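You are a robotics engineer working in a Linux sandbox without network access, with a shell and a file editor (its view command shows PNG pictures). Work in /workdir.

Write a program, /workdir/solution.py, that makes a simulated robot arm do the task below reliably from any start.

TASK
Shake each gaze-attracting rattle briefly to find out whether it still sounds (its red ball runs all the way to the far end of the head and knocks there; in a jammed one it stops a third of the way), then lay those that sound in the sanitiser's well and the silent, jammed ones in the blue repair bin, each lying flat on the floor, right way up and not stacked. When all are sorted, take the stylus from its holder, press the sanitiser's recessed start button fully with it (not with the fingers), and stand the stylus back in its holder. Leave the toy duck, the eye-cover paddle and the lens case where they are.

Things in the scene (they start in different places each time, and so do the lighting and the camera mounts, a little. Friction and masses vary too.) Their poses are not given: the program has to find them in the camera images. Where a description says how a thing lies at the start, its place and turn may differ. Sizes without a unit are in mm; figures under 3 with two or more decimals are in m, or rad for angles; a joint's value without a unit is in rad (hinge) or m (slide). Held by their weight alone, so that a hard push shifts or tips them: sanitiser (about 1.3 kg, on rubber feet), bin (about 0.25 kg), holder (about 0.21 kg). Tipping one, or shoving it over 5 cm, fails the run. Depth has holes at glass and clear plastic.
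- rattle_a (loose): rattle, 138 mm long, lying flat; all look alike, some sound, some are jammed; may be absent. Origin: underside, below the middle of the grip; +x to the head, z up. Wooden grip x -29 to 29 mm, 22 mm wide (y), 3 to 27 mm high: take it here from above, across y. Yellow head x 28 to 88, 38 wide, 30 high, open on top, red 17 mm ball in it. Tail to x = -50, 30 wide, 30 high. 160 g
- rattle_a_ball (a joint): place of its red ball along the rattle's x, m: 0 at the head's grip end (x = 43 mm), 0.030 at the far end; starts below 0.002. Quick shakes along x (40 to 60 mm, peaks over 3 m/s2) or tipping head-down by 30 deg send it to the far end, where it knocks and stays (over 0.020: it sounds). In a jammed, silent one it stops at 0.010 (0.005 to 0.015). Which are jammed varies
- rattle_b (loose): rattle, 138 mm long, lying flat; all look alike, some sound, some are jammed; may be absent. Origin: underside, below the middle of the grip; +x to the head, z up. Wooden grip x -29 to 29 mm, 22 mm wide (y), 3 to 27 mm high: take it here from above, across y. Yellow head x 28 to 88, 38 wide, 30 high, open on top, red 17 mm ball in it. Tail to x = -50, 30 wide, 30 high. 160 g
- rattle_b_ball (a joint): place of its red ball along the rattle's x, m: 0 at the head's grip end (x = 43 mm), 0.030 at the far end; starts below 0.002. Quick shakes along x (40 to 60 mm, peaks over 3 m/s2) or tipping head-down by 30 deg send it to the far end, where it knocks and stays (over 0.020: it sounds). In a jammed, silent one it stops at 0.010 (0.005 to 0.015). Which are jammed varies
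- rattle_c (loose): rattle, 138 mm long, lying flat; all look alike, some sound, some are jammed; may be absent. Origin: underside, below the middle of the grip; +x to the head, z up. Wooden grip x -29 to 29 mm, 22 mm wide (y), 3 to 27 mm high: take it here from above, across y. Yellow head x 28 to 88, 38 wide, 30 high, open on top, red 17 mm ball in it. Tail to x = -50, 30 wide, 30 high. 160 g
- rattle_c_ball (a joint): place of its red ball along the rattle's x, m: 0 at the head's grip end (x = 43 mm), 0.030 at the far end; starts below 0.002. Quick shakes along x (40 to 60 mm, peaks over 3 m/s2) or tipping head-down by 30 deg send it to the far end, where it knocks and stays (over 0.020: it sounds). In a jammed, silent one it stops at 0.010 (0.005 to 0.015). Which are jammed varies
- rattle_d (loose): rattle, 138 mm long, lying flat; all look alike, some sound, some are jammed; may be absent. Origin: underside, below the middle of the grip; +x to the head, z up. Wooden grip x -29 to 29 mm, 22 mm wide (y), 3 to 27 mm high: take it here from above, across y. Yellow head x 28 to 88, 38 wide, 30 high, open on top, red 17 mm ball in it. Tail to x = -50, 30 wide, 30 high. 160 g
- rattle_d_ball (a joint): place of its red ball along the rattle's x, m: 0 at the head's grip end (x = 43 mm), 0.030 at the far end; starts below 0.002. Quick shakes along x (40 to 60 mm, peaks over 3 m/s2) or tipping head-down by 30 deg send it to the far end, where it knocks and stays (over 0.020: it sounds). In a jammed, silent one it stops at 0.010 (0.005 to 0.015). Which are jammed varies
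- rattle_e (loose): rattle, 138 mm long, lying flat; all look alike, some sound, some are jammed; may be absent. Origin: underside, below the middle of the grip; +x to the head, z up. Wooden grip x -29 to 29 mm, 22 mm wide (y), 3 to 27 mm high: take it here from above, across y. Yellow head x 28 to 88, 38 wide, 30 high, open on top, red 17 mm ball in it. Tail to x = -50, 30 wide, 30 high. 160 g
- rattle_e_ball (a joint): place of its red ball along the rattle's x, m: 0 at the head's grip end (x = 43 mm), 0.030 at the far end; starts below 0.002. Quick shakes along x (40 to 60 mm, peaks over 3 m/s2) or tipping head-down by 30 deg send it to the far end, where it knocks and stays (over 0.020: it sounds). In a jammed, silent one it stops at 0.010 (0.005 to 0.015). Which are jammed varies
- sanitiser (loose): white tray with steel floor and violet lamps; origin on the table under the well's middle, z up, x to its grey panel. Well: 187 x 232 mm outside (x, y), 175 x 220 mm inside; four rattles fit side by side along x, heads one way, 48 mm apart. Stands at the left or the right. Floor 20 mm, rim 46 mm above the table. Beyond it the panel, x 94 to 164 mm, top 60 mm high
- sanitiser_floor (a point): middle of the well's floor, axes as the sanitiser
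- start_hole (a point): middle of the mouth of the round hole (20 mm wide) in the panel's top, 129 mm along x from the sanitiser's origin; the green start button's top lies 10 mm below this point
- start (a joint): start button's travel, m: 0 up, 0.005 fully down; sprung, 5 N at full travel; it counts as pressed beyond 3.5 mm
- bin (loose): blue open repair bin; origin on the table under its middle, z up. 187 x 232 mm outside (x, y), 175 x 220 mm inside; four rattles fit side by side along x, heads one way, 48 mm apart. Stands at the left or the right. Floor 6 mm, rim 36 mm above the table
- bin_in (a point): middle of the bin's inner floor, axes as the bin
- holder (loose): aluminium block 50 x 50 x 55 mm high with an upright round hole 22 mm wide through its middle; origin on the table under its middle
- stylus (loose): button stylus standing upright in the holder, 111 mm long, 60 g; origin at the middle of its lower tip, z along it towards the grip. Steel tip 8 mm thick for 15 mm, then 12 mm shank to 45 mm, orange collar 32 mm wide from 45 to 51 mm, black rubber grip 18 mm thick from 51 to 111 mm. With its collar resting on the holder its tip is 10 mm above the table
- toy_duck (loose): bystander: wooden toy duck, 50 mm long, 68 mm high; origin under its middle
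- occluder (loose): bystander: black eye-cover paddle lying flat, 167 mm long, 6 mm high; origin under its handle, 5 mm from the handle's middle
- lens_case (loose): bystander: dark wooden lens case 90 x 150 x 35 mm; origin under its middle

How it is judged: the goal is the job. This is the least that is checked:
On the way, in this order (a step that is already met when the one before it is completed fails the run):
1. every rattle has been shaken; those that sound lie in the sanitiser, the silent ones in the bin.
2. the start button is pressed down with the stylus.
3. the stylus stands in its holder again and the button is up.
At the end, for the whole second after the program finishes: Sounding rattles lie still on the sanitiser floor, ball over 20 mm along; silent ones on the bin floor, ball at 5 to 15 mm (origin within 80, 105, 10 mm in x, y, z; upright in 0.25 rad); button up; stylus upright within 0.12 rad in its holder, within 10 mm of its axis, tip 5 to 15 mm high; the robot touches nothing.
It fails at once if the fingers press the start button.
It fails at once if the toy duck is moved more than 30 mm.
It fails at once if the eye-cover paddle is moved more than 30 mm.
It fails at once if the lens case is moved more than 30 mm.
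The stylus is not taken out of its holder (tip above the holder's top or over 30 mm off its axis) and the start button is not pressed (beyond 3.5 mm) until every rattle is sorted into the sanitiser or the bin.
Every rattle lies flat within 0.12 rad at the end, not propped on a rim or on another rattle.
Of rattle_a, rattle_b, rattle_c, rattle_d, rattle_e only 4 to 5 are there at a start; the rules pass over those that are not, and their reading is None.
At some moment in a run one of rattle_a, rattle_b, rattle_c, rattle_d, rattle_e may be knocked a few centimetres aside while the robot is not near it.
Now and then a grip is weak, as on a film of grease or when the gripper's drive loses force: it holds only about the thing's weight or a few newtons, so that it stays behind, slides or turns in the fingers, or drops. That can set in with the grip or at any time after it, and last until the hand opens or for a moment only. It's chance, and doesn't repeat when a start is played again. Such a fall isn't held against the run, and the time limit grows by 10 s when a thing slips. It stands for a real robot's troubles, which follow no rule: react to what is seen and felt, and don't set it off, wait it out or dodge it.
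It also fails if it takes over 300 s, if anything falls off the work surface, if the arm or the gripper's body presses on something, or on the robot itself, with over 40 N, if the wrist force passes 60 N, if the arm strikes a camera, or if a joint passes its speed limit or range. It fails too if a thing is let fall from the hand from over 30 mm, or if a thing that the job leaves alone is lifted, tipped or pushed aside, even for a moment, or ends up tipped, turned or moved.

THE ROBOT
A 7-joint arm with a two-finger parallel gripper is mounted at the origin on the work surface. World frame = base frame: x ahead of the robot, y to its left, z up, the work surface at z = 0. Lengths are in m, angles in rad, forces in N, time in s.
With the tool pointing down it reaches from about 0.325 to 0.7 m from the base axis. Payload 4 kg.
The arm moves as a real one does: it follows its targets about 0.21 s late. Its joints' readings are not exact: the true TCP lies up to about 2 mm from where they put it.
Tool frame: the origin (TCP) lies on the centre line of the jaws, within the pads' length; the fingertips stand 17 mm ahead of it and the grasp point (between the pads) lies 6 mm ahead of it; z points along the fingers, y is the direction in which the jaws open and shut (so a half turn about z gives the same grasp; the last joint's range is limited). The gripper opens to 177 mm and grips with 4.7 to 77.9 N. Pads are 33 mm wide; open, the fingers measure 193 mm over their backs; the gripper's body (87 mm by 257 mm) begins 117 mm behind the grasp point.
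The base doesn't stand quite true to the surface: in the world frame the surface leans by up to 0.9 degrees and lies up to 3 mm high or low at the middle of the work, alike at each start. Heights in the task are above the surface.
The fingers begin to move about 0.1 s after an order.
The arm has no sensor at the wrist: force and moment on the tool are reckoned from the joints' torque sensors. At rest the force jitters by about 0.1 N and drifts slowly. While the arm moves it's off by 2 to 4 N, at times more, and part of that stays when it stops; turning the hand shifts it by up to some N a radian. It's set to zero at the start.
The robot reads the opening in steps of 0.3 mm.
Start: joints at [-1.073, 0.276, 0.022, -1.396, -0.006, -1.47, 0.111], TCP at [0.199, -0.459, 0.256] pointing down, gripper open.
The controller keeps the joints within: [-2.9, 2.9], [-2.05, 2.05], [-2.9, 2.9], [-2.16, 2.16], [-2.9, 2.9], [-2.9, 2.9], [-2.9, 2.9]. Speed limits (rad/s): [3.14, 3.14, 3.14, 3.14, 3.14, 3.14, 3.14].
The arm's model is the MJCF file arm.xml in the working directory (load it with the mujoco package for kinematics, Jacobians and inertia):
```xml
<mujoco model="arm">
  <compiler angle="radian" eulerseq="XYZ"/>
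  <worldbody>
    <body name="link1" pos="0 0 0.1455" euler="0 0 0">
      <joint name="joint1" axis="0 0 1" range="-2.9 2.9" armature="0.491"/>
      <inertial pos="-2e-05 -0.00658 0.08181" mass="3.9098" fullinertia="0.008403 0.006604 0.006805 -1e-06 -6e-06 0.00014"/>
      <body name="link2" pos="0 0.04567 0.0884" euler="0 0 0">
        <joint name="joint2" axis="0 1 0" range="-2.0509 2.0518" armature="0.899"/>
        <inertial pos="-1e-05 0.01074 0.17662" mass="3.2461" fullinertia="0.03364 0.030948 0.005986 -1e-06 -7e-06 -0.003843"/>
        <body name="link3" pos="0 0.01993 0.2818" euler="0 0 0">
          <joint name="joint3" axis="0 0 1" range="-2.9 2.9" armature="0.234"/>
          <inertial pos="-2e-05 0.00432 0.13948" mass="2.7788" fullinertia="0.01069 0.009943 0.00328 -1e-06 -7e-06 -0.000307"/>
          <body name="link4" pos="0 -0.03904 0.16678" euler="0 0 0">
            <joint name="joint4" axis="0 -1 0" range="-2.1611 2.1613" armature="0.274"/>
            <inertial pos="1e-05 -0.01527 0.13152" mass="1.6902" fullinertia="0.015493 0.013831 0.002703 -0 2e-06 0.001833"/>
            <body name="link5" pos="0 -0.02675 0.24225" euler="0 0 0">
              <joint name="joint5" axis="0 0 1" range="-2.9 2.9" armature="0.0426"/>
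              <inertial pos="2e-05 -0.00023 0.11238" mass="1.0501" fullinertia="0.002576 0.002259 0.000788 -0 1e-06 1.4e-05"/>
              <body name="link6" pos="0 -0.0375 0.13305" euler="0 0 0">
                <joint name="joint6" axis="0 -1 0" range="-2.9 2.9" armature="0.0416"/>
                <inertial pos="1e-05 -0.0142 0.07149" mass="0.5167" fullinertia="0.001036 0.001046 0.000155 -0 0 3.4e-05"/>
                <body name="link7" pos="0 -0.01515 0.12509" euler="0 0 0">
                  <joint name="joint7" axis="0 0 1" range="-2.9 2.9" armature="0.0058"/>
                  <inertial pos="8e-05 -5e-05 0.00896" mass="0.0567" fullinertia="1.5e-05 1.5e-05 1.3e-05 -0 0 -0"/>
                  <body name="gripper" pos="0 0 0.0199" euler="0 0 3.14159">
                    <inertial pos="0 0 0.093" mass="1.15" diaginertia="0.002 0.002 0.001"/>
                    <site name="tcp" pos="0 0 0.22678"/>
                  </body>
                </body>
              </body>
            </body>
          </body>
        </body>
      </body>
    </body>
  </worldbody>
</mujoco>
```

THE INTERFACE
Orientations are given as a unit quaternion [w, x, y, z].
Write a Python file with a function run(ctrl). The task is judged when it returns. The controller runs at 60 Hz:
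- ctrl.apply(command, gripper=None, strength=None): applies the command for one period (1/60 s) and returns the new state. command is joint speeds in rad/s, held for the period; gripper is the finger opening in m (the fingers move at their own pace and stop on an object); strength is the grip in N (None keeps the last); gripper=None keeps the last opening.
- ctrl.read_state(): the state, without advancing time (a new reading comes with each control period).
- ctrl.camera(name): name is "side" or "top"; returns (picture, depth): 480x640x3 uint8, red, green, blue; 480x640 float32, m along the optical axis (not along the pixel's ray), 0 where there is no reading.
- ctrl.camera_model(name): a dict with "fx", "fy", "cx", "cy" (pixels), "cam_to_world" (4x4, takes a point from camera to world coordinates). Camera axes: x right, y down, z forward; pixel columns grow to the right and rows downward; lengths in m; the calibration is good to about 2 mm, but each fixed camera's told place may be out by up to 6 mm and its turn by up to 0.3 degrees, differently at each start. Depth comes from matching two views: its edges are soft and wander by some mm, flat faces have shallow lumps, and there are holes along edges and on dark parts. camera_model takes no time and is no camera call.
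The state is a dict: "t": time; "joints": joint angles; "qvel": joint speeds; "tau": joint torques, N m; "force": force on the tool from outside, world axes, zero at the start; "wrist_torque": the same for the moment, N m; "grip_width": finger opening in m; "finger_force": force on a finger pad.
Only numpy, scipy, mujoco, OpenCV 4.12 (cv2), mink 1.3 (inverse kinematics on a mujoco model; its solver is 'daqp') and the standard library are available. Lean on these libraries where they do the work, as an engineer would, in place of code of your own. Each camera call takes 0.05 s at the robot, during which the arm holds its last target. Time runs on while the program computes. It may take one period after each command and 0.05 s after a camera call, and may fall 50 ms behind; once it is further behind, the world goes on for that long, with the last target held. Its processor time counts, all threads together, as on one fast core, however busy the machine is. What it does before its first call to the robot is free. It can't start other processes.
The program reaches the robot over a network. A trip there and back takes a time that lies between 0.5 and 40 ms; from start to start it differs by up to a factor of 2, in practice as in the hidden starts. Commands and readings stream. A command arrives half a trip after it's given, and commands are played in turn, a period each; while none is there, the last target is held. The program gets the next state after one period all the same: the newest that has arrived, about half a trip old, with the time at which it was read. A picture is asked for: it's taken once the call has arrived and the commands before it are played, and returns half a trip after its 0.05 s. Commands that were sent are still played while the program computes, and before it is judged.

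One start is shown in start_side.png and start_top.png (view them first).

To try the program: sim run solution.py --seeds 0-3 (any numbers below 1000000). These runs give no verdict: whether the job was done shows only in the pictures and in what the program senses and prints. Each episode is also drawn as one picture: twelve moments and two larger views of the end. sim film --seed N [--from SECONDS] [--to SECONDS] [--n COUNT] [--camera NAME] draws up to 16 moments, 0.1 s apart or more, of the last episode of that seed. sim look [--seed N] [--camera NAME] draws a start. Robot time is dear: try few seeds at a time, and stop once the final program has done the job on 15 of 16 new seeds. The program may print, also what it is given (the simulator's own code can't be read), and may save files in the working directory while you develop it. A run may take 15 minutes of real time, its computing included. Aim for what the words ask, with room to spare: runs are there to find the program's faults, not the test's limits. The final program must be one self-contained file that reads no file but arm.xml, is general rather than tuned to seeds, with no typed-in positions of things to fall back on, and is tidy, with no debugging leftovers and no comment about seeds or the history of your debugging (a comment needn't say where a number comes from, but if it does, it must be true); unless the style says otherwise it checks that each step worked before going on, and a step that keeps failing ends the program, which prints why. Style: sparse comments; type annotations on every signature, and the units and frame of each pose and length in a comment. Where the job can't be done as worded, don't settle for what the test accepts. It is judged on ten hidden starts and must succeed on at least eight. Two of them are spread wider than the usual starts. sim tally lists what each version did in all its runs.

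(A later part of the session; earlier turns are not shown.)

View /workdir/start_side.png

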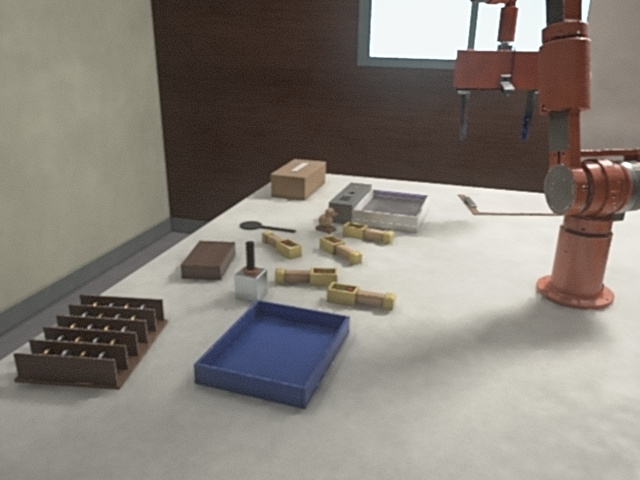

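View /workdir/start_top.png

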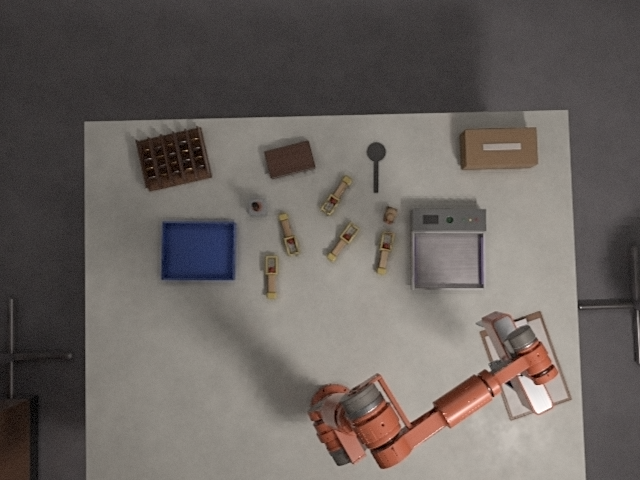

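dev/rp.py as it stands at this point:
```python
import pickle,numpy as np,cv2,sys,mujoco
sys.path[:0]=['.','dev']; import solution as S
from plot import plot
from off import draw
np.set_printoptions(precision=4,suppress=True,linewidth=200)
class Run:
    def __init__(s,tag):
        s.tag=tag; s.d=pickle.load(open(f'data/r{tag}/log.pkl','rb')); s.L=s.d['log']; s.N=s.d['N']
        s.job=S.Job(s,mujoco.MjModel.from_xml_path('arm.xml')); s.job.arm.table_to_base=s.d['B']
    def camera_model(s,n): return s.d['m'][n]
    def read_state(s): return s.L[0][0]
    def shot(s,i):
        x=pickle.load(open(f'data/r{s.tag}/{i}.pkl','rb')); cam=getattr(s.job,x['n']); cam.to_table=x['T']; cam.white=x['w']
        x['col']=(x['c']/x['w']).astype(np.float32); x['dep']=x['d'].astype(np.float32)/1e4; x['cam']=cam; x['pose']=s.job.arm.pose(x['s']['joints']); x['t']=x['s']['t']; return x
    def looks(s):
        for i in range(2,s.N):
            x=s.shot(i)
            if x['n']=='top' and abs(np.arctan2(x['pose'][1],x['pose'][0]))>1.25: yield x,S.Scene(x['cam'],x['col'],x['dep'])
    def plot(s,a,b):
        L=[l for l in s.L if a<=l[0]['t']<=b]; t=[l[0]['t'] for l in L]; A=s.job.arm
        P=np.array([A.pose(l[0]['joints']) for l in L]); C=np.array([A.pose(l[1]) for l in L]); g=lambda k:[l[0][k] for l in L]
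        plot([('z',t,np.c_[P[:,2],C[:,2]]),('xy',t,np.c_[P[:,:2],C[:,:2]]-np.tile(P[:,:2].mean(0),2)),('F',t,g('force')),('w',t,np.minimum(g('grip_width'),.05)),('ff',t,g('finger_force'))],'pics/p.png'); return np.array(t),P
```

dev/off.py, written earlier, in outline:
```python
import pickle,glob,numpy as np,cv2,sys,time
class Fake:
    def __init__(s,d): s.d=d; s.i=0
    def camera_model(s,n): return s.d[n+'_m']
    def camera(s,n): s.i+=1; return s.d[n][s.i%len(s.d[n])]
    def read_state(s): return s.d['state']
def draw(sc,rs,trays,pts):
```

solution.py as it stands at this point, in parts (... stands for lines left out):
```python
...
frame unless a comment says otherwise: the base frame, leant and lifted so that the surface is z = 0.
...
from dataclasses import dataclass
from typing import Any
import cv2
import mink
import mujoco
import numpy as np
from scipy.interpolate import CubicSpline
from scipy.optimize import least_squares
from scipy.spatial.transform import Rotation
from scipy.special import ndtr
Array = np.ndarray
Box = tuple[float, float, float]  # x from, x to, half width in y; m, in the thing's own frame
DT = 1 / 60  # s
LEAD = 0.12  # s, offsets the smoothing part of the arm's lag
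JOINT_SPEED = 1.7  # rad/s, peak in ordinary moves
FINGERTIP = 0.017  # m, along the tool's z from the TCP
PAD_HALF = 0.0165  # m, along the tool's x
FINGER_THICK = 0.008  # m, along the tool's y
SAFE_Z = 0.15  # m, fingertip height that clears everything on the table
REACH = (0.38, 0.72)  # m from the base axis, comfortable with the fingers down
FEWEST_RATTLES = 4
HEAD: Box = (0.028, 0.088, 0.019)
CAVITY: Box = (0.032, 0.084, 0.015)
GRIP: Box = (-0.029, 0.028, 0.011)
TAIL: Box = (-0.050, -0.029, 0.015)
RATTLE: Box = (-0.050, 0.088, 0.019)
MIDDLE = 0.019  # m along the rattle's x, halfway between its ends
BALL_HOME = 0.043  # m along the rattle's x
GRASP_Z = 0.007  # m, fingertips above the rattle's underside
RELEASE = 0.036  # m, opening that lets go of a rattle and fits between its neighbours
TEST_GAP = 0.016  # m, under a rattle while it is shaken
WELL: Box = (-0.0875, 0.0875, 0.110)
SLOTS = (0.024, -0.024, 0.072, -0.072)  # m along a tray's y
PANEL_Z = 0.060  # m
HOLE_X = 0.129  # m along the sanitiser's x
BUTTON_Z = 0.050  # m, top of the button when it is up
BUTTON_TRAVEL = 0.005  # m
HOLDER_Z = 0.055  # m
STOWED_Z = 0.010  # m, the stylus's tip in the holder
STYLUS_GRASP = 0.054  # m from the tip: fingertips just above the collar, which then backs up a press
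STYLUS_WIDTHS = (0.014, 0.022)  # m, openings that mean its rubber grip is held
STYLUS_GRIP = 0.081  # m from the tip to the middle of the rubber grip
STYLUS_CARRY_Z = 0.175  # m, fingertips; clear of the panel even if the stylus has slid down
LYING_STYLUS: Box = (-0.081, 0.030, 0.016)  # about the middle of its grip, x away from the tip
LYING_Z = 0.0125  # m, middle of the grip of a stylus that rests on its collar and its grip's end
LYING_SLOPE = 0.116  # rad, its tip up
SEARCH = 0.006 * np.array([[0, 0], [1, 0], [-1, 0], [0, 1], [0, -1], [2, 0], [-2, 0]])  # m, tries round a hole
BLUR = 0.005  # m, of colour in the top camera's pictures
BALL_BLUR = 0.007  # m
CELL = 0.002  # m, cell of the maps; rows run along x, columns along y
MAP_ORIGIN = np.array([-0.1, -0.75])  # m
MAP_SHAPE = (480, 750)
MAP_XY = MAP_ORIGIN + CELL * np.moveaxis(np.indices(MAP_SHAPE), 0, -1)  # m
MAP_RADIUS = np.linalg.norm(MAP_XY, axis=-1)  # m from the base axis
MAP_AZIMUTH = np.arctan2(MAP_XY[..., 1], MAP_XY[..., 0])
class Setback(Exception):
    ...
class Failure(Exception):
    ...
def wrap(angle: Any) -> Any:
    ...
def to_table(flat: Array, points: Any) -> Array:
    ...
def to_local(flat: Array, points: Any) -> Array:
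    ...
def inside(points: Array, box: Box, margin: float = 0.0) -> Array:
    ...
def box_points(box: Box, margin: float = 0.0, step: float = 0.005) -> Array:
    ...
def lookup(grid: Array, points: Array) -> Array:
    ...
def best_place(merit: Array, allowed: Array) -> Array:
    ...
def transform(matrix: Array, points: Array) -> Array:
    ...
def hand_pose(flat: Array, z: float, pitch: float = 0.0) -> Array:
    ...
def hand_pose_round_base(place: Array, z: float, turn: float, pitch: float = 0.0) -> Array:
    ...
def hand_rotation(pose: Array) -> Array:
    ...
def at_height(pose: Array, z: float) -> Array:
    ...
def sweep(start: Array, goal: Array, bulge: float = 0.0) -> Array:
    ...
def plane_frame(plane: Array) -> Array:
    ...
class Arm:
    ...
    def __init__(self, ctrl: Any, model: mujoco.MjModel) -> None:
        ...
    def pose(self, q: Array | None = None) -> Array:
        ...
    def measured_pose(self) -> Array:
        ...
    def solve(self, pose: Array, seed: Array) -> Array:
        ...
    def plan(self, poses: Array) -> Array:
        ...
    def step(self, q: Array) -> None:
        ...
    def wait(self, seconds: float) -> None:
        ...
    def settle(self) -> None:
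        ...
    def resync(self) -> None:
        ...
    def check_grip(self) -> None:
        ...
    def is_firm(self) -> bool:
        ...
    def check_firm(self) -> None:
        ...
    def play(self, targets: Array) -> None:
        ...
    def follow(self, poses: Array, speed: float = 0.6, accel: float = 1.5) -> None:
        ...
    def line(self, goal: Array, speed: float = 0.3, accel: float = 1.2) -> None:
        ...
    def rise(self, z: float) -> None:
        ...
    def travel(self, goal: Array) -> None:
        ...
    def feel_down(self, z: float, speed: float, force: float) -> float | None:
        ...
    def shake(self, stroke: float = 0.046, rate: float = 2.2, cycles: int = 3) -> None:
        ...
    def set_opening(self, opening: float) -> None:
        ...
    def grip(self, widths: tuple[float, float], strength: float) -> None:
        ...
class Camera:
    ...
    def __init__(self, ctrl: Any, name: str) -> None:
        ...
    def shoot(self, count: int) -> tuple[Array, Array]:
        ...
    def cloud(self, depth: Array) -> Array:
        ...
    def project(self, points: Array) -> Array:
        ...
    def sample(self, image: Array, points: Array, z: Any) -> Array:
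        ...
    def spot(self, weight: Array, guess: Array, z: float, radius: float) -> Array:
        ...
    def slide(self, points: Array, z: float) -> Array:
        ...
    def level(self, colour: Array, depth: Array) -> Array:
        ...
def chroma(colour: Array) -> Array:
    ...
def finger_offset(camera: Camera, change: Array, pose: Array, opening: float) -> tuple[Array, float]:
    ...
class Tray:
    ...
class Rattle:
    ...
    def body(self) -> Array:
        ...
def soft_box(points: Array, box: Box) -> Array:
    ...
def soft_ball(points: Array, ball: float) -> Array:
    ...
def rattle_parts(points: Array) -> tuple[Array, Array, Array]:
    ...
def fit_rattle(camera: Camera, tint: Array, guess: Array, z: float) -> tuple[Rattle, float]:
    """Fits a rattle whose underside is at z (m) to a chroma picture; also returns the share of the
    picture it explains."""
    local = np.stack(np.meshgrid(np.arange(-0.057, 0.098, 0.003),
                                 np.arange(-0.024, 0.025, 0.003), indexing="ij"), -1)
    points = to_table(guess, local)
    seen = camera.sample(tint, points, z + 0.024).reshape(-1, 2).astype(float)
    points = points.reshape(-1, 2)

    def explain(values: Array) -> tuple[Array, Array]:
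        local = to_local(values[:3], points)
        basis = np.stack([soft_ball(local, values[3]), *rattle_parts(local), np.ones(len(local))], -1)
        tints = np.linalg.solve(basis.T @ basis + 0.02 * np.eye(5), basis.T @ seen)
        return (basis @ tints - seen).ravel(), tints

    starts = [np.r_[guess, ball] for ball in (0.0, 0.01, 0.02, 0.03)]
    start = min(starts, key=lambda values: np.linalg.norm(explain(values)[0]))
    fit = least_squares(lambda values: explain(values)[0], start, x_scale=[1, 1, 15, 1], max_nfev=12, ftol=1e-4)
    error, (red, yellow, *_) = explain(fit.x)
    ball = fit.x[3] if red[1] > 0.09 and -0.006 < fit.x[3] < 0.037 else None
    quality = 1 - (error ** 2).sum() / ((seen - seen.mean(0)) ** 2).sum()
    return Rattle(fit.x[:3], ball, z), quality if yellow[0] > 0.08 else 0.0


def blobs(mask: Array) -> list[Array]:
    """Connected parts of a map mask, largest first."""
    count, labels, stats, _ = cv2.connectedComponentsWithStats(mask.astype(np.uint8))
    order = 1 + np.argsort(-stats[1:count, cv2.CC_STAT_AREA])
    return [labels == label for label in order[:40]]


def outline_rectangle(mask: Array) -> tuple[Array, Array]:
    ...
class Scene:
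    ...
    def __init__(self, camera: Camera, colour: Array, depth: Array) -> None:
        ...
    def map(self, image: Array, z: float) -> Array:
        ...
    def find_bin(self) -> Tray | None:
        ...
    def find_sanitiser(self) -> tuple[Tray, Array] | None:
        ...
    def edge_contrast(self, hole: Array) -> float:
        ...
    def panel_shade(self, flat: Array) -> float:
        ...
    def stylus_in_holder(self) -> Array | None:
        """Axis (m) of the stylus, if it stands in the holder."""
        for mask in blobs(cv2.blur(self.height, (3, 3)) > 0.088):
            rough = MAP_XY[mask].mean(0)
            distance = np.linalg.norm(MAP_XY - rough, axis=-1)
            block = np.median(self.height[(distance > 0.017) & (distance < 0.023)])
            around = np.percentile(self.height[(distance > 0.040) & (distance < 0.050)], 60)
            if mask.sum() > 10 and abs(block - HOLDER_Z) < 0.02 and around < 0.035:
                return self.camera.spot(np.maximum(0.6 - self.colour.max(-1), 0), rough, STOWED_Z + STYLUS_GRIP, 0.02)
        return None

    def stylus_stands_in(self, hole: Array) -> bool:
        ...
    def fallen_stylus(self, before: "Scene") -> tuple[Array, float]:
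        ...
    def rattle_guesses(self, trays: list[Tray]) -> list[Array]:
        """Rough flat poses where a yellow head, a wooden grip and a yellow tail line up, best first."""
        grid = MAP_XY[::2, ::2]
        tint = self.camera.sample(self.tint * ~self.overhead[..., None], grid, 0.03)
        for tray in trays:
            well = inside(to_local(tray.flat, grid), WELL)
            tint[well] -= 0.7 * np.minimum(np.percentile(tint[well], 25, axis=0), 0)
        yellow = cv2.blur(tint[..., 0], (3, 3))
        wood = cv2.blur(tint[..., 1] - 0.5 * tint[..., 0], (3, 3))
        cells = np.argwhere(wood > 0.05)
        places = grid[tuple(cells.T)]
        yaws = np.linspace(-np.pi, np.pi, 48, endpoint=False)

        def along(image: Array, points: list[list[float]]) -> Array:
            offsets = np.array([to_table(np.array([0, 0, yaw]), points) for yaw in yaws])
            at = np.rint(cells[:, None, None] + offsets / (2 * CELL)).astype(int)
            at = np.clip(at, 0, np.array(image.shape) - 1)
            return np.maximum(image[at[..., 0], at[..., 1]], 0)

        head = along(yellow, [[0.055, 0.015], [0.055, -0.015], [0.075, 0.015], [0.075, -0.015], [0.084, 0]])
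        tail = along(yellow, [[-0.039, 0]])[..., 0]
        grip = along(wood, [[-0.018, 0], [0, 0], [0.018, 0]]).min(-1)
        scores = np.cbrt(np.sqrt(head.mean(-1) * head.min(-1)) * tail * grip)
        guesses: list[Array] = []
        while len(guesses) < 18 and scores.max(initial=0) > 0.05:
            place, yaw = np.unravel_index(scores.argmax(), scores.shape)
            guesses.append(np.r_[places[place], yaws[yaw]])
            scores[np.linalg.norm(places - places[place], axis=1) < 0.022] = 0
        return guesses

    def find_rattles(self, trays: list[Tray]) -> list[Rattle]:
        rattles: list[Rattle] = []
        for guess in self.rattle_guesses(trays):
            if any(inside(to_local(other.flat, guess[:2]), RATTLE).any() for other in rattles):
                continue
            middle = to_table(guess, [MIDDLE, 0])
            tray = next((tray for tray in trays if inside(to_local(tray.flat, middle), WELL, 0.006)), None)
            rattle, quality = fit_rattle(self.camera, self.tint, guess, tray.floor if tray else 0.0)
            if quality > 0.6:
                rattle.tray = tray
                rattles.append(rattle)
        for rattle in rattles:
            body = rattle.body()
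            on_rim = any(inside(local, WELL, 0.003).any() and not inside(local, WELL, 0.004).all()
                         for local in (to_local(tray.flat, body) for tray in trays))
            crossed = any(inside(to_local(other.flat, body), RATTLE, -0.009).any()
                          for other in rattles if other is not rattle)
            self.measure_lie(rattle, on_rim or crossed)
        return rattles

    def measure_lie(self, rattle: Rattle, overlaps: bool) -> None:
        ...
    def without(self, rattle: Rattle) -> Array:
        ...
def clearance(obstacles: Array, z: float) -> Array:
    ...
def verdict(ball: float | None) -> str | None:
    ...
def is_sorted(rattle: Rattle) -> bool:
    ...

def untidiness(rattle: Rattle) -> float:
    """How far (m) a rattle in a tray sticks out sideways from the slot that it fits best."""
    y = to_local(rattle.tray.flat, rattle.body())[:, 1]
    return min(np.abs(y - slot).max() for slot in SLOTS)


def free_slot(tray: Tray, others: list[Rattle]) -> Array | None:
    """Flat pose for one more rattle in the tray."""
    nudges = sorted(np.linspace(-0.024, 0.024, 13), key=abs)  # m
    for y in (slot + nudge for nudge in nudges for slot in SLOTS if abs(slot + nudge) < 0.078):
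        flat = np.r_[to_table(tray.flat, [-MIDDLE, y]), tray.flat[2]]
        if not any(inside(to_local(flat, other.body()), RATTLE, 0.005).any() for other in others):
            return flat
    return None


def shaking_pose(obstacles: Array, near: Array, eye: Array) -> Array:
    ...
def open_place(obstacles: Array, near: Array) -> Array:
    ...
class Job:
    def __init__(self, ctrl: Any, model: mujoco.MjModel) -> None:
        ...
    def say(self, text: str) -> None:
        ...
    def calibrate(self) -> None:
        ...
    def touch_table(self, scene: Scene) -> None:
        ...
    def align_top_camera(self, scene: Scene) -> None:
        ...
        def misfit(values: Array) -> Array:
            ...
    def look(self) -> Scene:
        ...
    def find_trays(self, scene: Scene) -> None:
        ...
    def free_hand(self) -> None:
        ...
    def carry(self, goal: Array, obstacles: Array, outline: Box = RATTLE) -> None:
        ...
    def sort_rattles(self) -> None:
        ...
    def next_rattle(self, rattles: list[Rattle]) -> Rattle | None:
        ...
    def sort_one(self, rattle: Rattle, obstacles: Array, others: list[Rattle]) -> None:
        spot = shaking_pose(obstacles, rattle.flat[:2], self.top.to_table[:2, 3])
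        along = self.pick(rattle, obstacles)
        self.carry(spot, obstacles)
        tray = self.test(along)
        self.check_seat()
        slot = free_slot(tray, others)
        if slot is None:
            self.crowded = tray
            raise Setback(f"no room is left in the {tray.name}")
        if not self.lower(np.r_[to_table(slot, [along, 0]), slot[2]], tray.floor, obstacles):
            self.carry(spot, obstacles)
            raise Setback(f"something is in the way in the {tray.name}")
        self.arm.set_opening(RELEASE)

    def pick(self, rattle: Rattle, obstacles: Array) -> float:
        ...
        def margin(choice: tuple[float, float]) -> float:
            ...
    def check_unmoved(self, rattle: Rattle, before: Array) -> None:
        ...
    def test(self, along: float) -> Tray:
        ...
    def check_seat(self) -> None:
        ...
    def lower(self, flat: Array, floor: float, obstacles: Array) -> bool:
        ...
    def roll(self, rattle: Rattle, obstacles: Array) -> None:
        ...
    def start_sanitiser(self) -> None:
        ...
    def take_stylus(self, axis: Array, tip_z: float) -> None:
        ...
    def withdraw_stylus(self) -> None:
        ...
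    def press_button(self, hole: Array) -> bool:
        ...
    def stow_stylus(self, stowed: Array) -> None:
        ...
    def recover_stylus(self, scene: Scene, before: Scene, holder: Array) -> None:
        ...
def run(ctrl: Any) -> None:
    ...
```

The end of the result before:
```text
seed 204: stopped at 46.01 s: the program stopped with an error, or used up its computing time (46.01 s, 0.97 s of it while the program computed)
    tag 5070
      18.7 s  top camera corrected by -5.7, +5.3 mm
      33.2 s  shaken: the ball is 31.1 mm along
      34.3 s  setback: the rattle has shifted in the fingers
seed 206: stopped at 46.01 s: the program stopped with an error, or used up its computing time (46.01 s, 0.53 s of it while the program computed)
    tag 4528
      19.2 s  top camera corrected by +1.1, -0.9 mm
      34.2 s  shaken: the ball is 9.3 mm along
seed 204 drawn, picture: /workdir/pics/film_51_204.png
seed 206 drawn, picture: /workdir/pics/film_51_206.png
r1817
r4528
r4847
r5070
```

```bash
cd /workdir; cat > dev/t3.py <<'E'
from rp import *
o=[]
for tag in('5070','4528'):
  r=Run(tag)
  for x,sc in list(r.looks())[-1:]:
    r.job.find_trays(sc); T=list(r.job.trays.values()); print(tag,x['t'],x['w'],[t.flat for t in T])
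    for g in sc.rattle_guesses(T): q,s=S.fit_rattle(sc.camera,sc.tint,g,0); print('  ',g,q.flat,q.ball,round(s,2))
    t=sc.map(sc.tint,.03)[::-1,::-1][70:300,110:640]; c=sc.map(sc.colour,.03)[::-1,::-1][70:300,110:640]
    o.append(np.hstack([c*170,*[np.dstack([128+600*v]*3) for v in(t[...,0],t[...,1]-.5*t[...,0])]]))
cv2.imwrite('pics/o.png',cv2.resize(np.clip(np.vstack(o),0,255).astype(np.uint8)[...,::-1],None,fx=1.25,fy=1.25))
E
python dev/t3.py
```

View /workdir/pics/o.png

```text
5070 38.675 [134.4 125.8 122.4] [array([ 0.3684,  0.3534, -0.0276]), array([ 0.3455, -0.3516, -0.0186])]
   [ 0.616  -0.09   -0.7854] [ 0.6159 -0.0892 -0.7958] -0.0004766934999478656 0.96
   [0.7    0.022  1.8326] [0.702  0.0221 1.8353] 0.0008498833400226058 0.96
   [ 0.152   0.37   -0.7854] [ 0.1458  0.3713 -0.7353] 0.02872625710535222 0.96
   [ 0.684   0.05   -1.1781] [ 0.6934  0.0548 -1.3124] None 0.0
   [ 0.644  -0.102   2.4871] [ 0.6389 -0.1116  2.3655] None 0.0
   [ 0.452   0.074  -1.8326] [ 0.4497  0.0655 -1.9361] None 0.0
   [ 0.628  -0.118   2.2253] [ 0.6376 -0.1116  2.3419] None 0.0
4528 42.975 [144.2 139.4 134.4] [array([ 0.4287,  0.417 , -0.022 ]), array([ 0.379 , -0.3808,  0.0367])]
   [0.68   0.122  1.4399] [0.6814 0.1196 1.3881] 0.0005593393652235363 0.97
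   [ 0.66   -0.07    1.1781] [ 0.6578 -0.0692  1.096 ] 0.0004004331596006734 0.97
   [ 0.524  -0.146  -2.0944] [ 0.5228 -0.1453 -2.1001] 0.0016995982518252452 0.96
   [ 0.568   0.042  -1.8326] [ 0.5662  0.0418 -1.7975] 0.001970189789462786 0.97
   [ 0.68    0.15   -1.5708] [ 0.6871  0.1508 -1.7532] None 0.0
   [ 0.664  -0.038  -1.8326] [ 0.6722 -0.0397 -2.0336] None 0.0
   [ 0.5    -0.17    0.9163] [ 0.5049 -0.1756  1.0383] None 0.0
```

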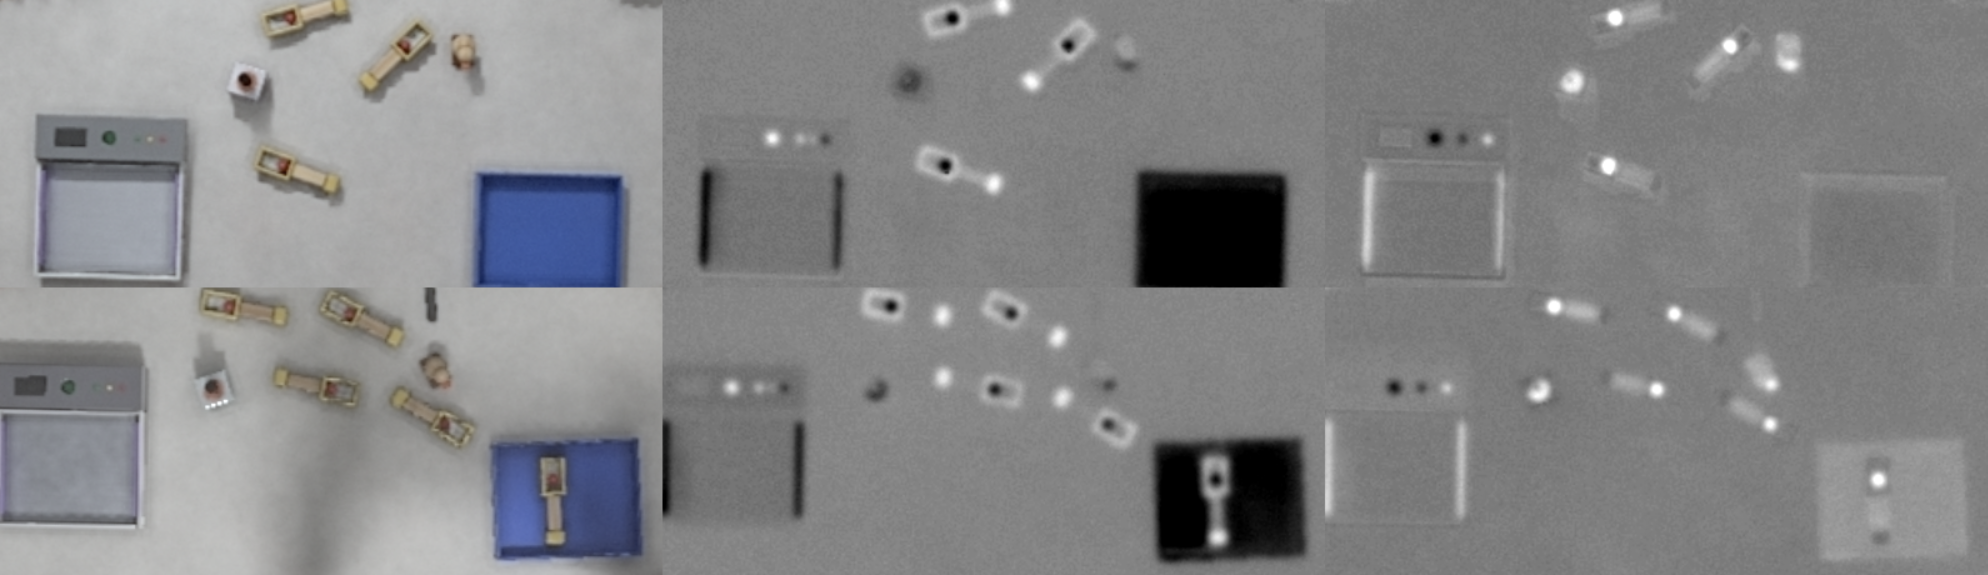

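```bash
cd /workdir; python - <<'E'
s=open('solution.py').read()
def rep(a,b):
    global s
    assert a in s,a
    s=s.replace(a,b)
rep('''        yellow = cv2.blur(tint[..., 0], (3, 3))
        wood = cv2.blur(tint[..., 1] - 0.5 * tint[..., 0], (3, 3))
        cells = np.argwhere(wood > 0.05)
''','''        yellow, wood = cv2.split(cv2.blur(tint, (3, 3)))
        cells = np.argwhere(wood > 0.04)
''')
rep("scores.max(initial=0) > 0.05","scores.max(initial=0) > 0.03")
rep('''def free_slot(tray: Tray, others: list[Rattle]) -> Array | None:
    """Flat pose for one more rattle in the tray."""
''','''def free_slot(tray: Tray, others: list[Rattle], obstacles: Array) -> Array | None:
    """Flat pose for one more rattle in the tray."""
    core = box_points(RATTLE, -0.008)
''')
rep('''        if not any(inside(to_local(flat, other.body()), RATTLE, 0.005).any() for other in others):
''','''        taken = any(inside(to_local(flat, other.body()), RATTLE, 0.005).any() for other in others)
        if not taken and np.percentile(lookup(obstacles, to_table(flat, core)), 80) < tray.floor + 0.020:
''')
rep("free_slot(tray, others)","free_slot(tray, others, obstacles)")
open('solution.py','w').write(s)
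E
cat > dev/t4.py <<'E'
from rp import *
from off import Fake
import glob,inspect,time
SC=[]
for f in sorted(glob.glob('data/cap*')):
    j=S.Job(Fake(pickle.load(open(f,'rb'))),mujoco.MjModel.from_xml_path('arm.xml')); c,D=j.top.shoot(4); j.top.level(c,D); SC.append((f[5:11],j,j.top.to_table,c/j.top.white,D))
for f in glob.glob('data/r*'):
    r=Run(f[6:])
    for x,sc in r.looks(): SC.append((f[5:]+'@%d'%x['t'],r.job,x['T'],x['col'],x['dep']))
src=inspect.getsource(S.Scene.rattle_guesses).replace("np.r_[places[place], yaws[yaw]])","np.r_[places[place], yaws[yaw]]); LOG.append(scores.max())")
import textwrap; S.LOG=[]; ns=S.__dict__; exec(textwrap.dedent(src),ns); S.Scene.rattle_guesses=ns['rattle_guesses']
for name,j,T,c,D in SC:
    j.top.to_table=T; out=[]
    for gain in([1,1,1],[.6,.6,.6],[1.04,1,.94],[.96,1,1.06],[1,1.03,1],[1,.97,1]):
        sc=S.Scene(j.top,(c*gain).astype(np.float32),D); ok=(sc.find_sanitiser() is not None,sc.find_bin() is not None)
        if not out: j.find_trays(sc); TT=list(j.trays.values())
        t0=time.process_time(); rs=sc.find_rattles(TT); t0=time.process_time()-t0; out.append(str(len(rs))+'S'*(not ok[0])+'B'*(not ok[1])+'n'*sum(q.ball is None for q in rs))
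        if len(out)==1:
            S.LOG.clear(); G=sc.rattle_guesses(TT); sco=[max([l for g,l in zip(G,S.LOG) if np.linalg.norm(g[:2]-q.flat[:2])<.015] or [0]) for q in rs]
            sl=[S.free_slot(t,rs,sc.obstacles) for t in TT]; s0=[S.free_slot(t,rs,0*sc.obstacles) for t in TT]
            info=f"score {min(sco):.3f} nG {len(G)} t {t0:.2f} slot same {[a is b or (a is not None and b is not None and np.allclose(a,b)) for a,b in zip(sl,s0)]}"
    print(name,out,info)
E
python dev/t4.py; python - <<'E'
import sys; sys.path.insert(0,'dev')
from rp import *
r=Run('4528'); x,sc=next(r.looks()); p=sc.stylus_in_holder(); print(p)
P=p+np.stack(np.meshgrid(np.arange(.04,-.04,-.0002),np.arange(.04,-.04,-.0002),indexing='ij'),-1)
o=[np.ascontiguousarray(np.clip(sc.camera.sample(sc.colour,P,z)*170,0,255).astype(np.uint8)[...,::-1]) for z in(.061,.121)]
cv2.circle(o[0],(200,200),80,(0,255,0)); cv2.circle(o[1],(200,200),45,(0,255,0)); cv2.imwrite('pics/o.png',np.hstack(o))
E
```

View /workdir/pics/o.png

```text
cap0_9 ['4', '4', '5', '4', '4', '4'] score 0.124 nG 18 t 0.50 slot same [True, True]
cap10_ ['5', '5', '6', '5', '5', '5'] score 0.125 nG 18 t 0.20 slot same [True, True]
cap11_ ['4', '4', '6n', '4', '4', '4'] score 0.139 nG 18 t 0.28 slot same [True, True]
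cap12_ ['4', '4', '5', '4', '4', '4'] score 0.119 nG 18 t 0.18 slot same [True, True]
cap13_ ['4', '4', '6n', '4', '4', '4'] score 0.097 nG 15 t 0.24 slot same [True, True]
cap14_ ['4', '4', '6n', '4', '4', '4'] score 0.116 nG 18 t 0.39 slot same [True, True]
cap15_ ['4', '4', '6n', '4', '4', '4'] score 0.126 nG 18 t 0.23 slot same [True, True]
cap16_ ['4', '4', '5', '4', '4', '4'] score 0.113 nG 16 t 0.31 slot same [True, True]
cap17_ ['4', '4', '4', '4', '4', '2'] score 0.091 nG 18 t 0.20 slot same [True, True]
cap18_ ['4', '4', '5n', '4', '4', '4'] score 0.088 nG 18 t 0.18 slot same [True, True]
cap19_ ['5', '5', '9', '5', '5', '6n'] score 0.149 nG 18 t 0.22 slot same [True, True]
cap1_9 ['4', '4', '6n', '4', '4', '4'] score 0.146 nG 17 t 0.18 slot same [True, True]
cap20_ ['5', '5', '7', '5', '5', '5'] score 0.150 nG 18 t 0.20 slot same [True, True]
cap21_ ['5', '5', '6', '5', '5', '5'] score 0.116 nG 18 t 0.39 slot same [True, True]
cap2_9 ['4', '4', '5', '4', '5n', '4'] score 0.101 nG 18 t 0.23 slot same [True, True]
cap3_9 ['4', '4', '6', '4', '4', '4'] score 0.148 nG 18 t 0.19 slot same [True, True]
cap4_2 ['4', '4', '6', '4', '4', '4'] score 0.107 nG 18 t 0.28 slot same [True, True]
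cap5_2 ['4', '4', '6nn', '4', '4', '4'] score 0.098 nG 18 t 0.21 slot same [True, True]
cap6_7 ['4', '4', '4', '4', '4', '4'] score 0.122 nG 18 t 0.24 slot same [True, True]
cap7_7 ['4', '4', '5', '4', '4', '4'] score 0.106 nG 18 t 0.24 slot same [True, True]
cap8_7 ['5', '5', '8n', '5', '5', '5'] score 0.133 nG 18 t 0.20 slot same [True, True]
cap9_7 ['5', '5', '8n', '5S', '5', '5'] score 0.129 nG 18 t 0.31 slot same [True, True]
r4847@24 ['4', '4', '5', '4', '4', '4'] score 0.100 nG 18 t 0.22 slot same [True, True]
r4847@41 ['4', '4', '6', '4', '4', '4'] score 0.103 nG 18 t 0.20 slot same [True, True]
r4847@59 ['5', '4', '5', '5n', '5n', '5'] score 0.107 nG 18 t 0.36 slot same [True, True]
r4847@73 ['4', '4', '5', '5n', '4', '3'] score 0.080 nG 18 t 0.31 slot same [True, True]
r4847@89 ['4', '4', '5', '5n', '4', '4'] score 0.108 nG 18 t 0.23 slot same [True, True]
r4847@99 ['4', '4', '5n', '5n', '4', '4'] score 0.108 nG 18 t 0.19 slot same [True, True]
r4847@119 ['4', '4', '4', '4', '4', '4'] score 0.106 nG 18 t 0.28 slot same [True, True]
r4847@138 ['4', '4', '4', '4', '4', '4'] score 0.119 nG 18 t 0.34 slot same [True, True]
r4847@141 ['4', '4', '4', '4', '4', '4'] score 0.120 nG 18 t 0.31 slot same [True, True]
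r4847@158 ['4S', '3S', '4S', '4S', '3S', '4Sn'] score 0.108 nG 18 t 0.37 slot same [True, True]
r4847@175 ['4', '4', '4', '4', '4', '4'] score 0.125 nG 18 t 0.21 slot same [True, True]
r4847@193 ['4', '4', '4', '4', '4', '4'] score 0.124 nG 18 t 0.21 slot same [True, True]
r4847@196 ['4', '4', '4', '4', '4', '4'] score 0.123 nG 18 t 0.21 slot same [True, True]
r4528@22 ['5', '5', '7', '4', '5', '5'] score 0.075 nG 18 t 0.22 slot same [True, True]
r4528@42 ['5', '5', '7', '5', '5', '5'] score 0.075 nG 18 t 0.22 slot same [True, True]
r1817@23 ['4', '4', '5', '4', '4', '4'] score 0.122 nG 18 t 0.18 slot same [True, True]
r1817@44 ['4', '4', '5', '4', '4', '4'] score 0.122 nG 18 t 0.20 slot same [True, True]
r1817@58 ['4', '4', '5', '4', '4', '4'] score 0.115 nG 18 t 0.27 slot same [True, True]
r1817@76 ['4', '4', '4', '4', '4', '4'] score 0.117 nG 18 t 0.29 slot same [True, True]
r1817@84 ['4', '4', '4', '4', '4', '4'] score 0.115 nG 18 t 0.22 slot same [True, True]
r1817@102 ['4', '4', '4', '4', '4', '4'] score 0.117 nG 18 t 0.36 slot same [True, True]
r1817@125 ['4', '4', '4', '4', '4', '4'] score 0.107 nG 18 t 0.22 slot same [True, True]
r1817@142 ['4', '4', '4', '4', '4', '4'] score 0.121 nG 18 t 0.32 slot same [True, True]
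r1817@163 ['4', '4', '4', '4', '4', '4'] score 0.128 nG 18 t 0.42 slot same [True, True]
r1817@166 ['4', '4', '4', '5n', '4', '4'] score 0.129 nG 18 t 0.29 slot same [True, True]
r1817@190 ['4', '4', '4', '5n', '4', '4'] score 0.130 nG 18 t 0.37 slot same [True, True]
r1817@193 ['4', '4', '4', '5n', '4', '4'] score 0.127 nG 18 t 0.49 slot same [True, True]
r5070@21 ['4', '4', '5', '3', '4', '4'] score 0.098 nG 18 t 0.21 slot same [True, True]
r5070@33 ['3', '3', '4n', '2', '3', '3'] score 0.098 nG 14 t 0.31 slot same [True, True]
r5070@38 ['4', '4', '5n', '3', '4', '4'] score 0.095 nG 18 t 0.18 slot same [True, True]
[0.5578 0.186 ]
```

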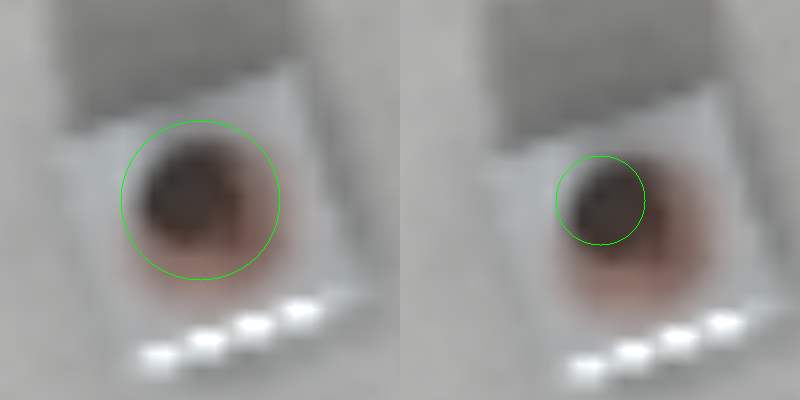

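```bash
cd /workdir; python - <<'E'
s=open('solution.py').read()
def rep(a,b):
    global s
    assert a in s,a
    s=s.replace(a,b)
rep('''        tint = self.camera.sample(self.tint * ~self.overhead[..., None], grid, 0.03)
''','''        tint = self.camera.sample(self.tint * ~self.overhead[..., None], grid, 0.03)
        raised = self.height[::2, ::2] > 0.012
''')
rep("np.argwhere(wood > 0.04)","np.argwhere((wood > 0.03) & raised)")
a=s.index("        rattles: list[Rattle] = []\n"); b=s.index("        for rattle in rattles:\n            body = rattle.body()")
s=s[:a]+'''        fits = []
        for guess in self.rattle_guesses(trays):
            middle = to_table(guess, [MIDDLE, 0])
            tray = next((tray for tray in trays if inside(to_local(tray.flat, middle), WELL, 0.006)), None)
            rattle, quality = fit_rattle(self.camera, self.tint, guess, tray.floor if tray else 0.0)
            rattle.tray = tray
            fits.append((quality, rattle))
        rattles: list[Rattle] = []
        for quality, rattle in sorted(fits, key=lambda fit: -fit[0]):
            heights = [lookup(self.height, to_table(rattle.flat, box_points(part, -0.004))).mean()
                       for part in (HEAD, GRIP, TAIL)]
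            shared = sum(inside(to_local(other.flat, rattle.body()), RATTLE).mean() for other in rattles)
            if quality > 0.65 and min(heights) > rattle.z + 0.008 and shared < 0.4:
                rattles.append(rattle)
'''+s[b:]
rep('''    error, (red, yellow, *_) = explain(fit.x)''','''    error, (red, yellow, wood, *_) = explain(fit.x)''')
rep("quality if yellow[0] > 0.08 else 0.0","quality if yellow[0] > max(0.1, 1.5 * wood[0]) and wood[1] > 0.06 else 0.0")
rep('''                return self.camera.spot(np.maximum(0.6 - self.colour.max(-1), 0), rough, STOWED_Z + STYLUS_GRIP, 0.02)
''','''                return fit_stylus(self.camera, self.colour, rough)
''')
rep('''def blobs(''','''def fit_stylus(camera: Camera, colour: Array, guess: Array) -> Array:
    """Axis (m) of the stylus in its holder, from a fit of its collar and grip to a colour picture."""
    collar_z, top_z = STOWED_Z + 0.051, STOWED_Z + 0.111  # m

    def explain(axis: Array, points: Array, seen: Array) -> Array:
        spine = camera.slide(np.array([[*axis, z] for z in np.linspace(collar_z, top_z, 7)]), collar_z)
        distances = np.linalg.norm(points - spine[:, None], axis=-1)
        grip, top = ndtr((0.009 - distances.min(0)) / 0.002), ndtr((0.009 - distances[-1]) / 0.002)
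        collar = ndtr((0.016 - distances[0]) / 0.002) * (1 - grip)
        basis = np.stack([collar, grip, top, np.ones(len(points))], -1)
        return (basis @ np.linalg.solve(basis.T @ basis + np.diag([0, 0, 2, 0]), basis.T @ seen) - seen).ravel()

    offsets = box_points((-0.022, 0.022, 0.022), step=0.0015)
    for _ in range(3):
        points = guess + offsets[np.linalg.norm(offsets, axis=1) < 0.022]
        seen = camera.sample(colour, points[None], collar_z)[0].astype(float)
        guess = least_squares(explain, guess, args=(points, seen), x_scale=0.002, max_nfev=15).x
    return guess


def blobs(''')
open('solution.py','w').write(s)
E
python dev/t4.py | cut -c1-90; cat > dev/t5.py <<'E'
from rp import *
from off import Fake
import glob
SC=[]
for f in sorted(glob.glob('data/cap*')):
    j=S.Job(Fake(pickle.load(open(f,'rb'))),mujoco.MjModel.from_xml_path('arm.xml')); c,D=j.top.shoot(4); j.top.level(c,D); SC.append(S.Scene(j.top,c/j.top.white,D))
SC+=[next(Run(t).looks())[1] for t in('4528','5070')]; O=[]
for sc in SC:
    p=sc.stylus_in_holder(); P=p+np.stack(np.meshgrid(np.arange(.032,-.032,-.0004),np.arange(.032,-.032,-.0004),indexing='ij'),-1)
    print(np.round(1e3*np.ptp([S.fit_stylus(sc.camera,sc.colour,p+d) for d in([.007,0],[-.007,0],[0,.007],[0,-.007])],axis=0),1),end='')
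    o=[np.ascontiguousarray(np.clip(sc.camera.sample(sc.colour,P,z)*170,0,255).astype(np.uint8)[...,::-1]) for z in(.061,.121)]
    cv2.circle(o[0],(80,80),40,(0,255,0)); cv2.circle(o[1],(80,80),22,(0,255,0)); O.append(np.vstack(o))
cv2.imwrite('pics/o.png',np.vstack([np.hstack(O[:12]),np.hstack(O[12:])]))
E
python dev/t5.py
```

View /workdir/pics/o.png

```text
cap0_9 ['4', '4', '4', '4', '4', '4'] score 0.124 nG 18 t 0.80 slot same [True, True]
cap10_ ['5', '5', '5', '5', '5', '5'] score 0.125 nG 18 t 0.70 slot same [True, True]
cap11_ ['4', '3', '4', '4', '4', '4'] score 0.139 nG 18 t 0.75 slot same [True, True]
cap12_ ['4', '4', '4', '4', '4', '4'] score 0.119 nG 18 t 0.73 slot same [True, True]
cap13_ ['4', '4', '4', '4', '4', '4'] score 0.097 nG 15 t 1.01 slot same [True, True]
cap14_ ['4', '4', '4', '4', '4', '4'] score 0.116 nG 18 t 0.78 slot same [True, True]
cap15_ ['4', '3', '4', '4', '4', '4'] score 0.126 nG 18 t 0.77 slot same [True, True]
cap16_ ['4', '4', '4', '4', '4', '4'] score 0.113 nG 17 t 0.69 slot same [True, True]
cap17_ ['4', '4', '4', '4', '4', '2'] score 0.091 nG 18 t 1.03 slot same [True, True]
cap18_ ['4', '0', '4', '4', '4', '4'] score 0.088 nG 18 t 0.81 slot same [True, True]
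cap19_ ['5', '5', '5', '5', '5', '5'] score 0.149 nG 18 t 0.71 slot same [True, True]
cap1_9 ['4', '4', '4', '4', '4', '4'] score 0.146 nG 16 t 0.60 slot same [True, True]
cap20_ ['5', '5', '5', '5', '5', '5'] score 0.150 nG 18 t 0.75 slot same [True, True]
cap21_ ['5', '5', '5', '5', '5', '5'] score 0.116 nG 18 t 0.69 slot same [True, True]
cap2_9 ['4', '4', '4', '4', '4', '4'] score 0.101 nG 18 t 1.24 slot same [True, True]
cap3_9 ['4', '4', '4', '4', '4', '4'] score 0.148 nG 18 t 0.72 slot same [True, True]
cap4_2 ['4', '2', '4', '4', '4', '4'] score 0.107 nG 18 t 0.71 slot same [True, True]
cap5_2 ['4', '2', '4', '4', '4', '4'] score 0.098 nG 18 t 0.72 slot same [True, True]
cap6_7 ['4', '4', '4', '4', '4', '4'] score 0.122 nG 18 t 0.79 slot same [True, True]
cap7_7 ['4', '4', '4', '4', '4', '4'] score 0.106 nG 18 t 0.75 slot same [True, True]
cap8_7 ['5', '3', '5', '5', '5', '5'] score 0.133 nG 18 t 0.70 slot same [True, True]
cap9_7 ['5', '1', '5', '5S', '5', '5'] score 0.129 nG 18 t 0.73 slot same [True, True]
r4847@24 ['4', '4', '4', '4', '4', '4'] score 0.100 nG 18 t 0.79 slot same [True, True]
r4847@41 ['4', '4', '4', '4', '4', '4'] score 0.103 nG 18 t 0.74 slot same [True, True]
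r4847@59 ['4', '4', '4', '4n', '4n', '4'] score 0.107 nG 18 t 0.96 slot same [True, True]
r4847@73 ['4', '4', '4', '4', '4', '3'] score 0.080 nG 18 t 0.72 slot same [True, True]
r4847@89 ['4', '4', '4', '4', '4', '4'] score 0.108 nG 17 t 0.72 slot same [True, True]
r4847@99 ['4', '4', '4', '4', '4', '4'] score 0.108 nG 18 t 0.71 slot same [True, True]
r4847@119 ['4', '4', '4', '4', '4', '4'] score 0.106 nG 18 t 0.83 slot same [True, True]
r4847@138 ['4', '4', '4', '4', '4', '4'] score 0.119 nG 18 t 0.83 slot same [True, True]
r4847@141 ['4', '3', '4', '4', '4', '4'] score 0.120 nG 18 t 1.37 slot same [True, True]
r4847@158 ['4S', '2S', '4S', '4S', '3S', '4Sn'] score 0.108 nG 18 t 0.78 slot same [True, 
r4847@175 ['4', '3', '4', '4', '4', '4'] score 0.125 nG 18 t 0.72 slot same [True, True]
r4847@193 ['4', '3', '4', '4', '4', '4'] score 0.124 nG 18 t 0.91 slot same [True, True]
r4847@196 ['4', '3', '4', '4', '4', '4'] score 0.123 nG 18 t 1.40 slot same [True, True]
r4528@22 ['5', '0', '5', '5', '5', '5'] score 0.075 nG 18 t 0.68 slot same [True, True]
r4528@42 ['5', '1', '5', '5', '5', '5'] score 0.075 nG 18 t 0.67 slot same [True, True]
r1817@23 ['4', '4', '4', '4', '4', '4'] score 0.122 nG 18 t 1.23 slot same [True, True]
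r1817@44 ['4', '4', '4', '4', '4', '4'] score 0.122 nG 18 t 1.02 slot same [True, True]
r1817@58 ['4', '4', '4', '4', '4', '4'] score 0.115 nG 18 t 1.33 slot same [True, True]
r1817@76 ['4', '4', '4', '4', '4', '4'] score 0.117 nG 18 t 1.27 slot same [True, True]
r1817@84 ['4', '4', '4', '4', '4', '4'] score 0.115 nG 18 t 0.69 slot same [True, True]
r1817@102 ['4', '4', '4', '4', '4', '4'] score 0.117 nG 18 t 0.76 slot same [True, True]
r1817@125 ['4', '4', '4', '4', '4', '4'] score 0.107 nG 18 t 0.73 slot same [True, True]
r1817@142 ['4', '4', '4', '4', '4', '4'] score 0.121 nG 18 t 0.78 slot same [True, True]
r1817@163 ['4', '4', '4', '4', '4', '4'] score 0.128 nG 18 t 0.77 slot same [True, True]
r1817@166 ['4', '4', '4', '4', '4', '4'] score 0.129 nG 18 t 1.11 slot same [True, True]
r1817@190 ['4', '4', '4', '4', '4', '4'] score 0.130 nG 18 t 0.76 slot same [True, True]
r1817@193 ['4', '4', '4', '4', '4', '4'] score 0.127 nG 18 t 0.90 slot same [True, True]
r5070@21 ['4', '1', '4', '4', '4', '4'] score 0.098 nG 18 t 0.72 slot same [True, True]
r5070@33 ['3', '0', '3', '3', '3', '3'] score 0.098 nG 14 t 0.52 slot same [True, True]
r5070@38 ['4', '0', '4', '4', '4', '4'] score 0.095 nG 18 t 0.68 slot same [True, True]
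[0. 0.][0. 0.][0. 0.][0. 0.][0. 0.][0. 0.][0. 0.][0. 0.][0. 0.][0. 0.][0. 0.][0. 0.][0. 0.][0. 0.][0. 0.][0. 0.][0. 0.][0. 0.][0. 0.][0. 0.][0. 0.][0. 0.][0. 0.][0. 0.]
```

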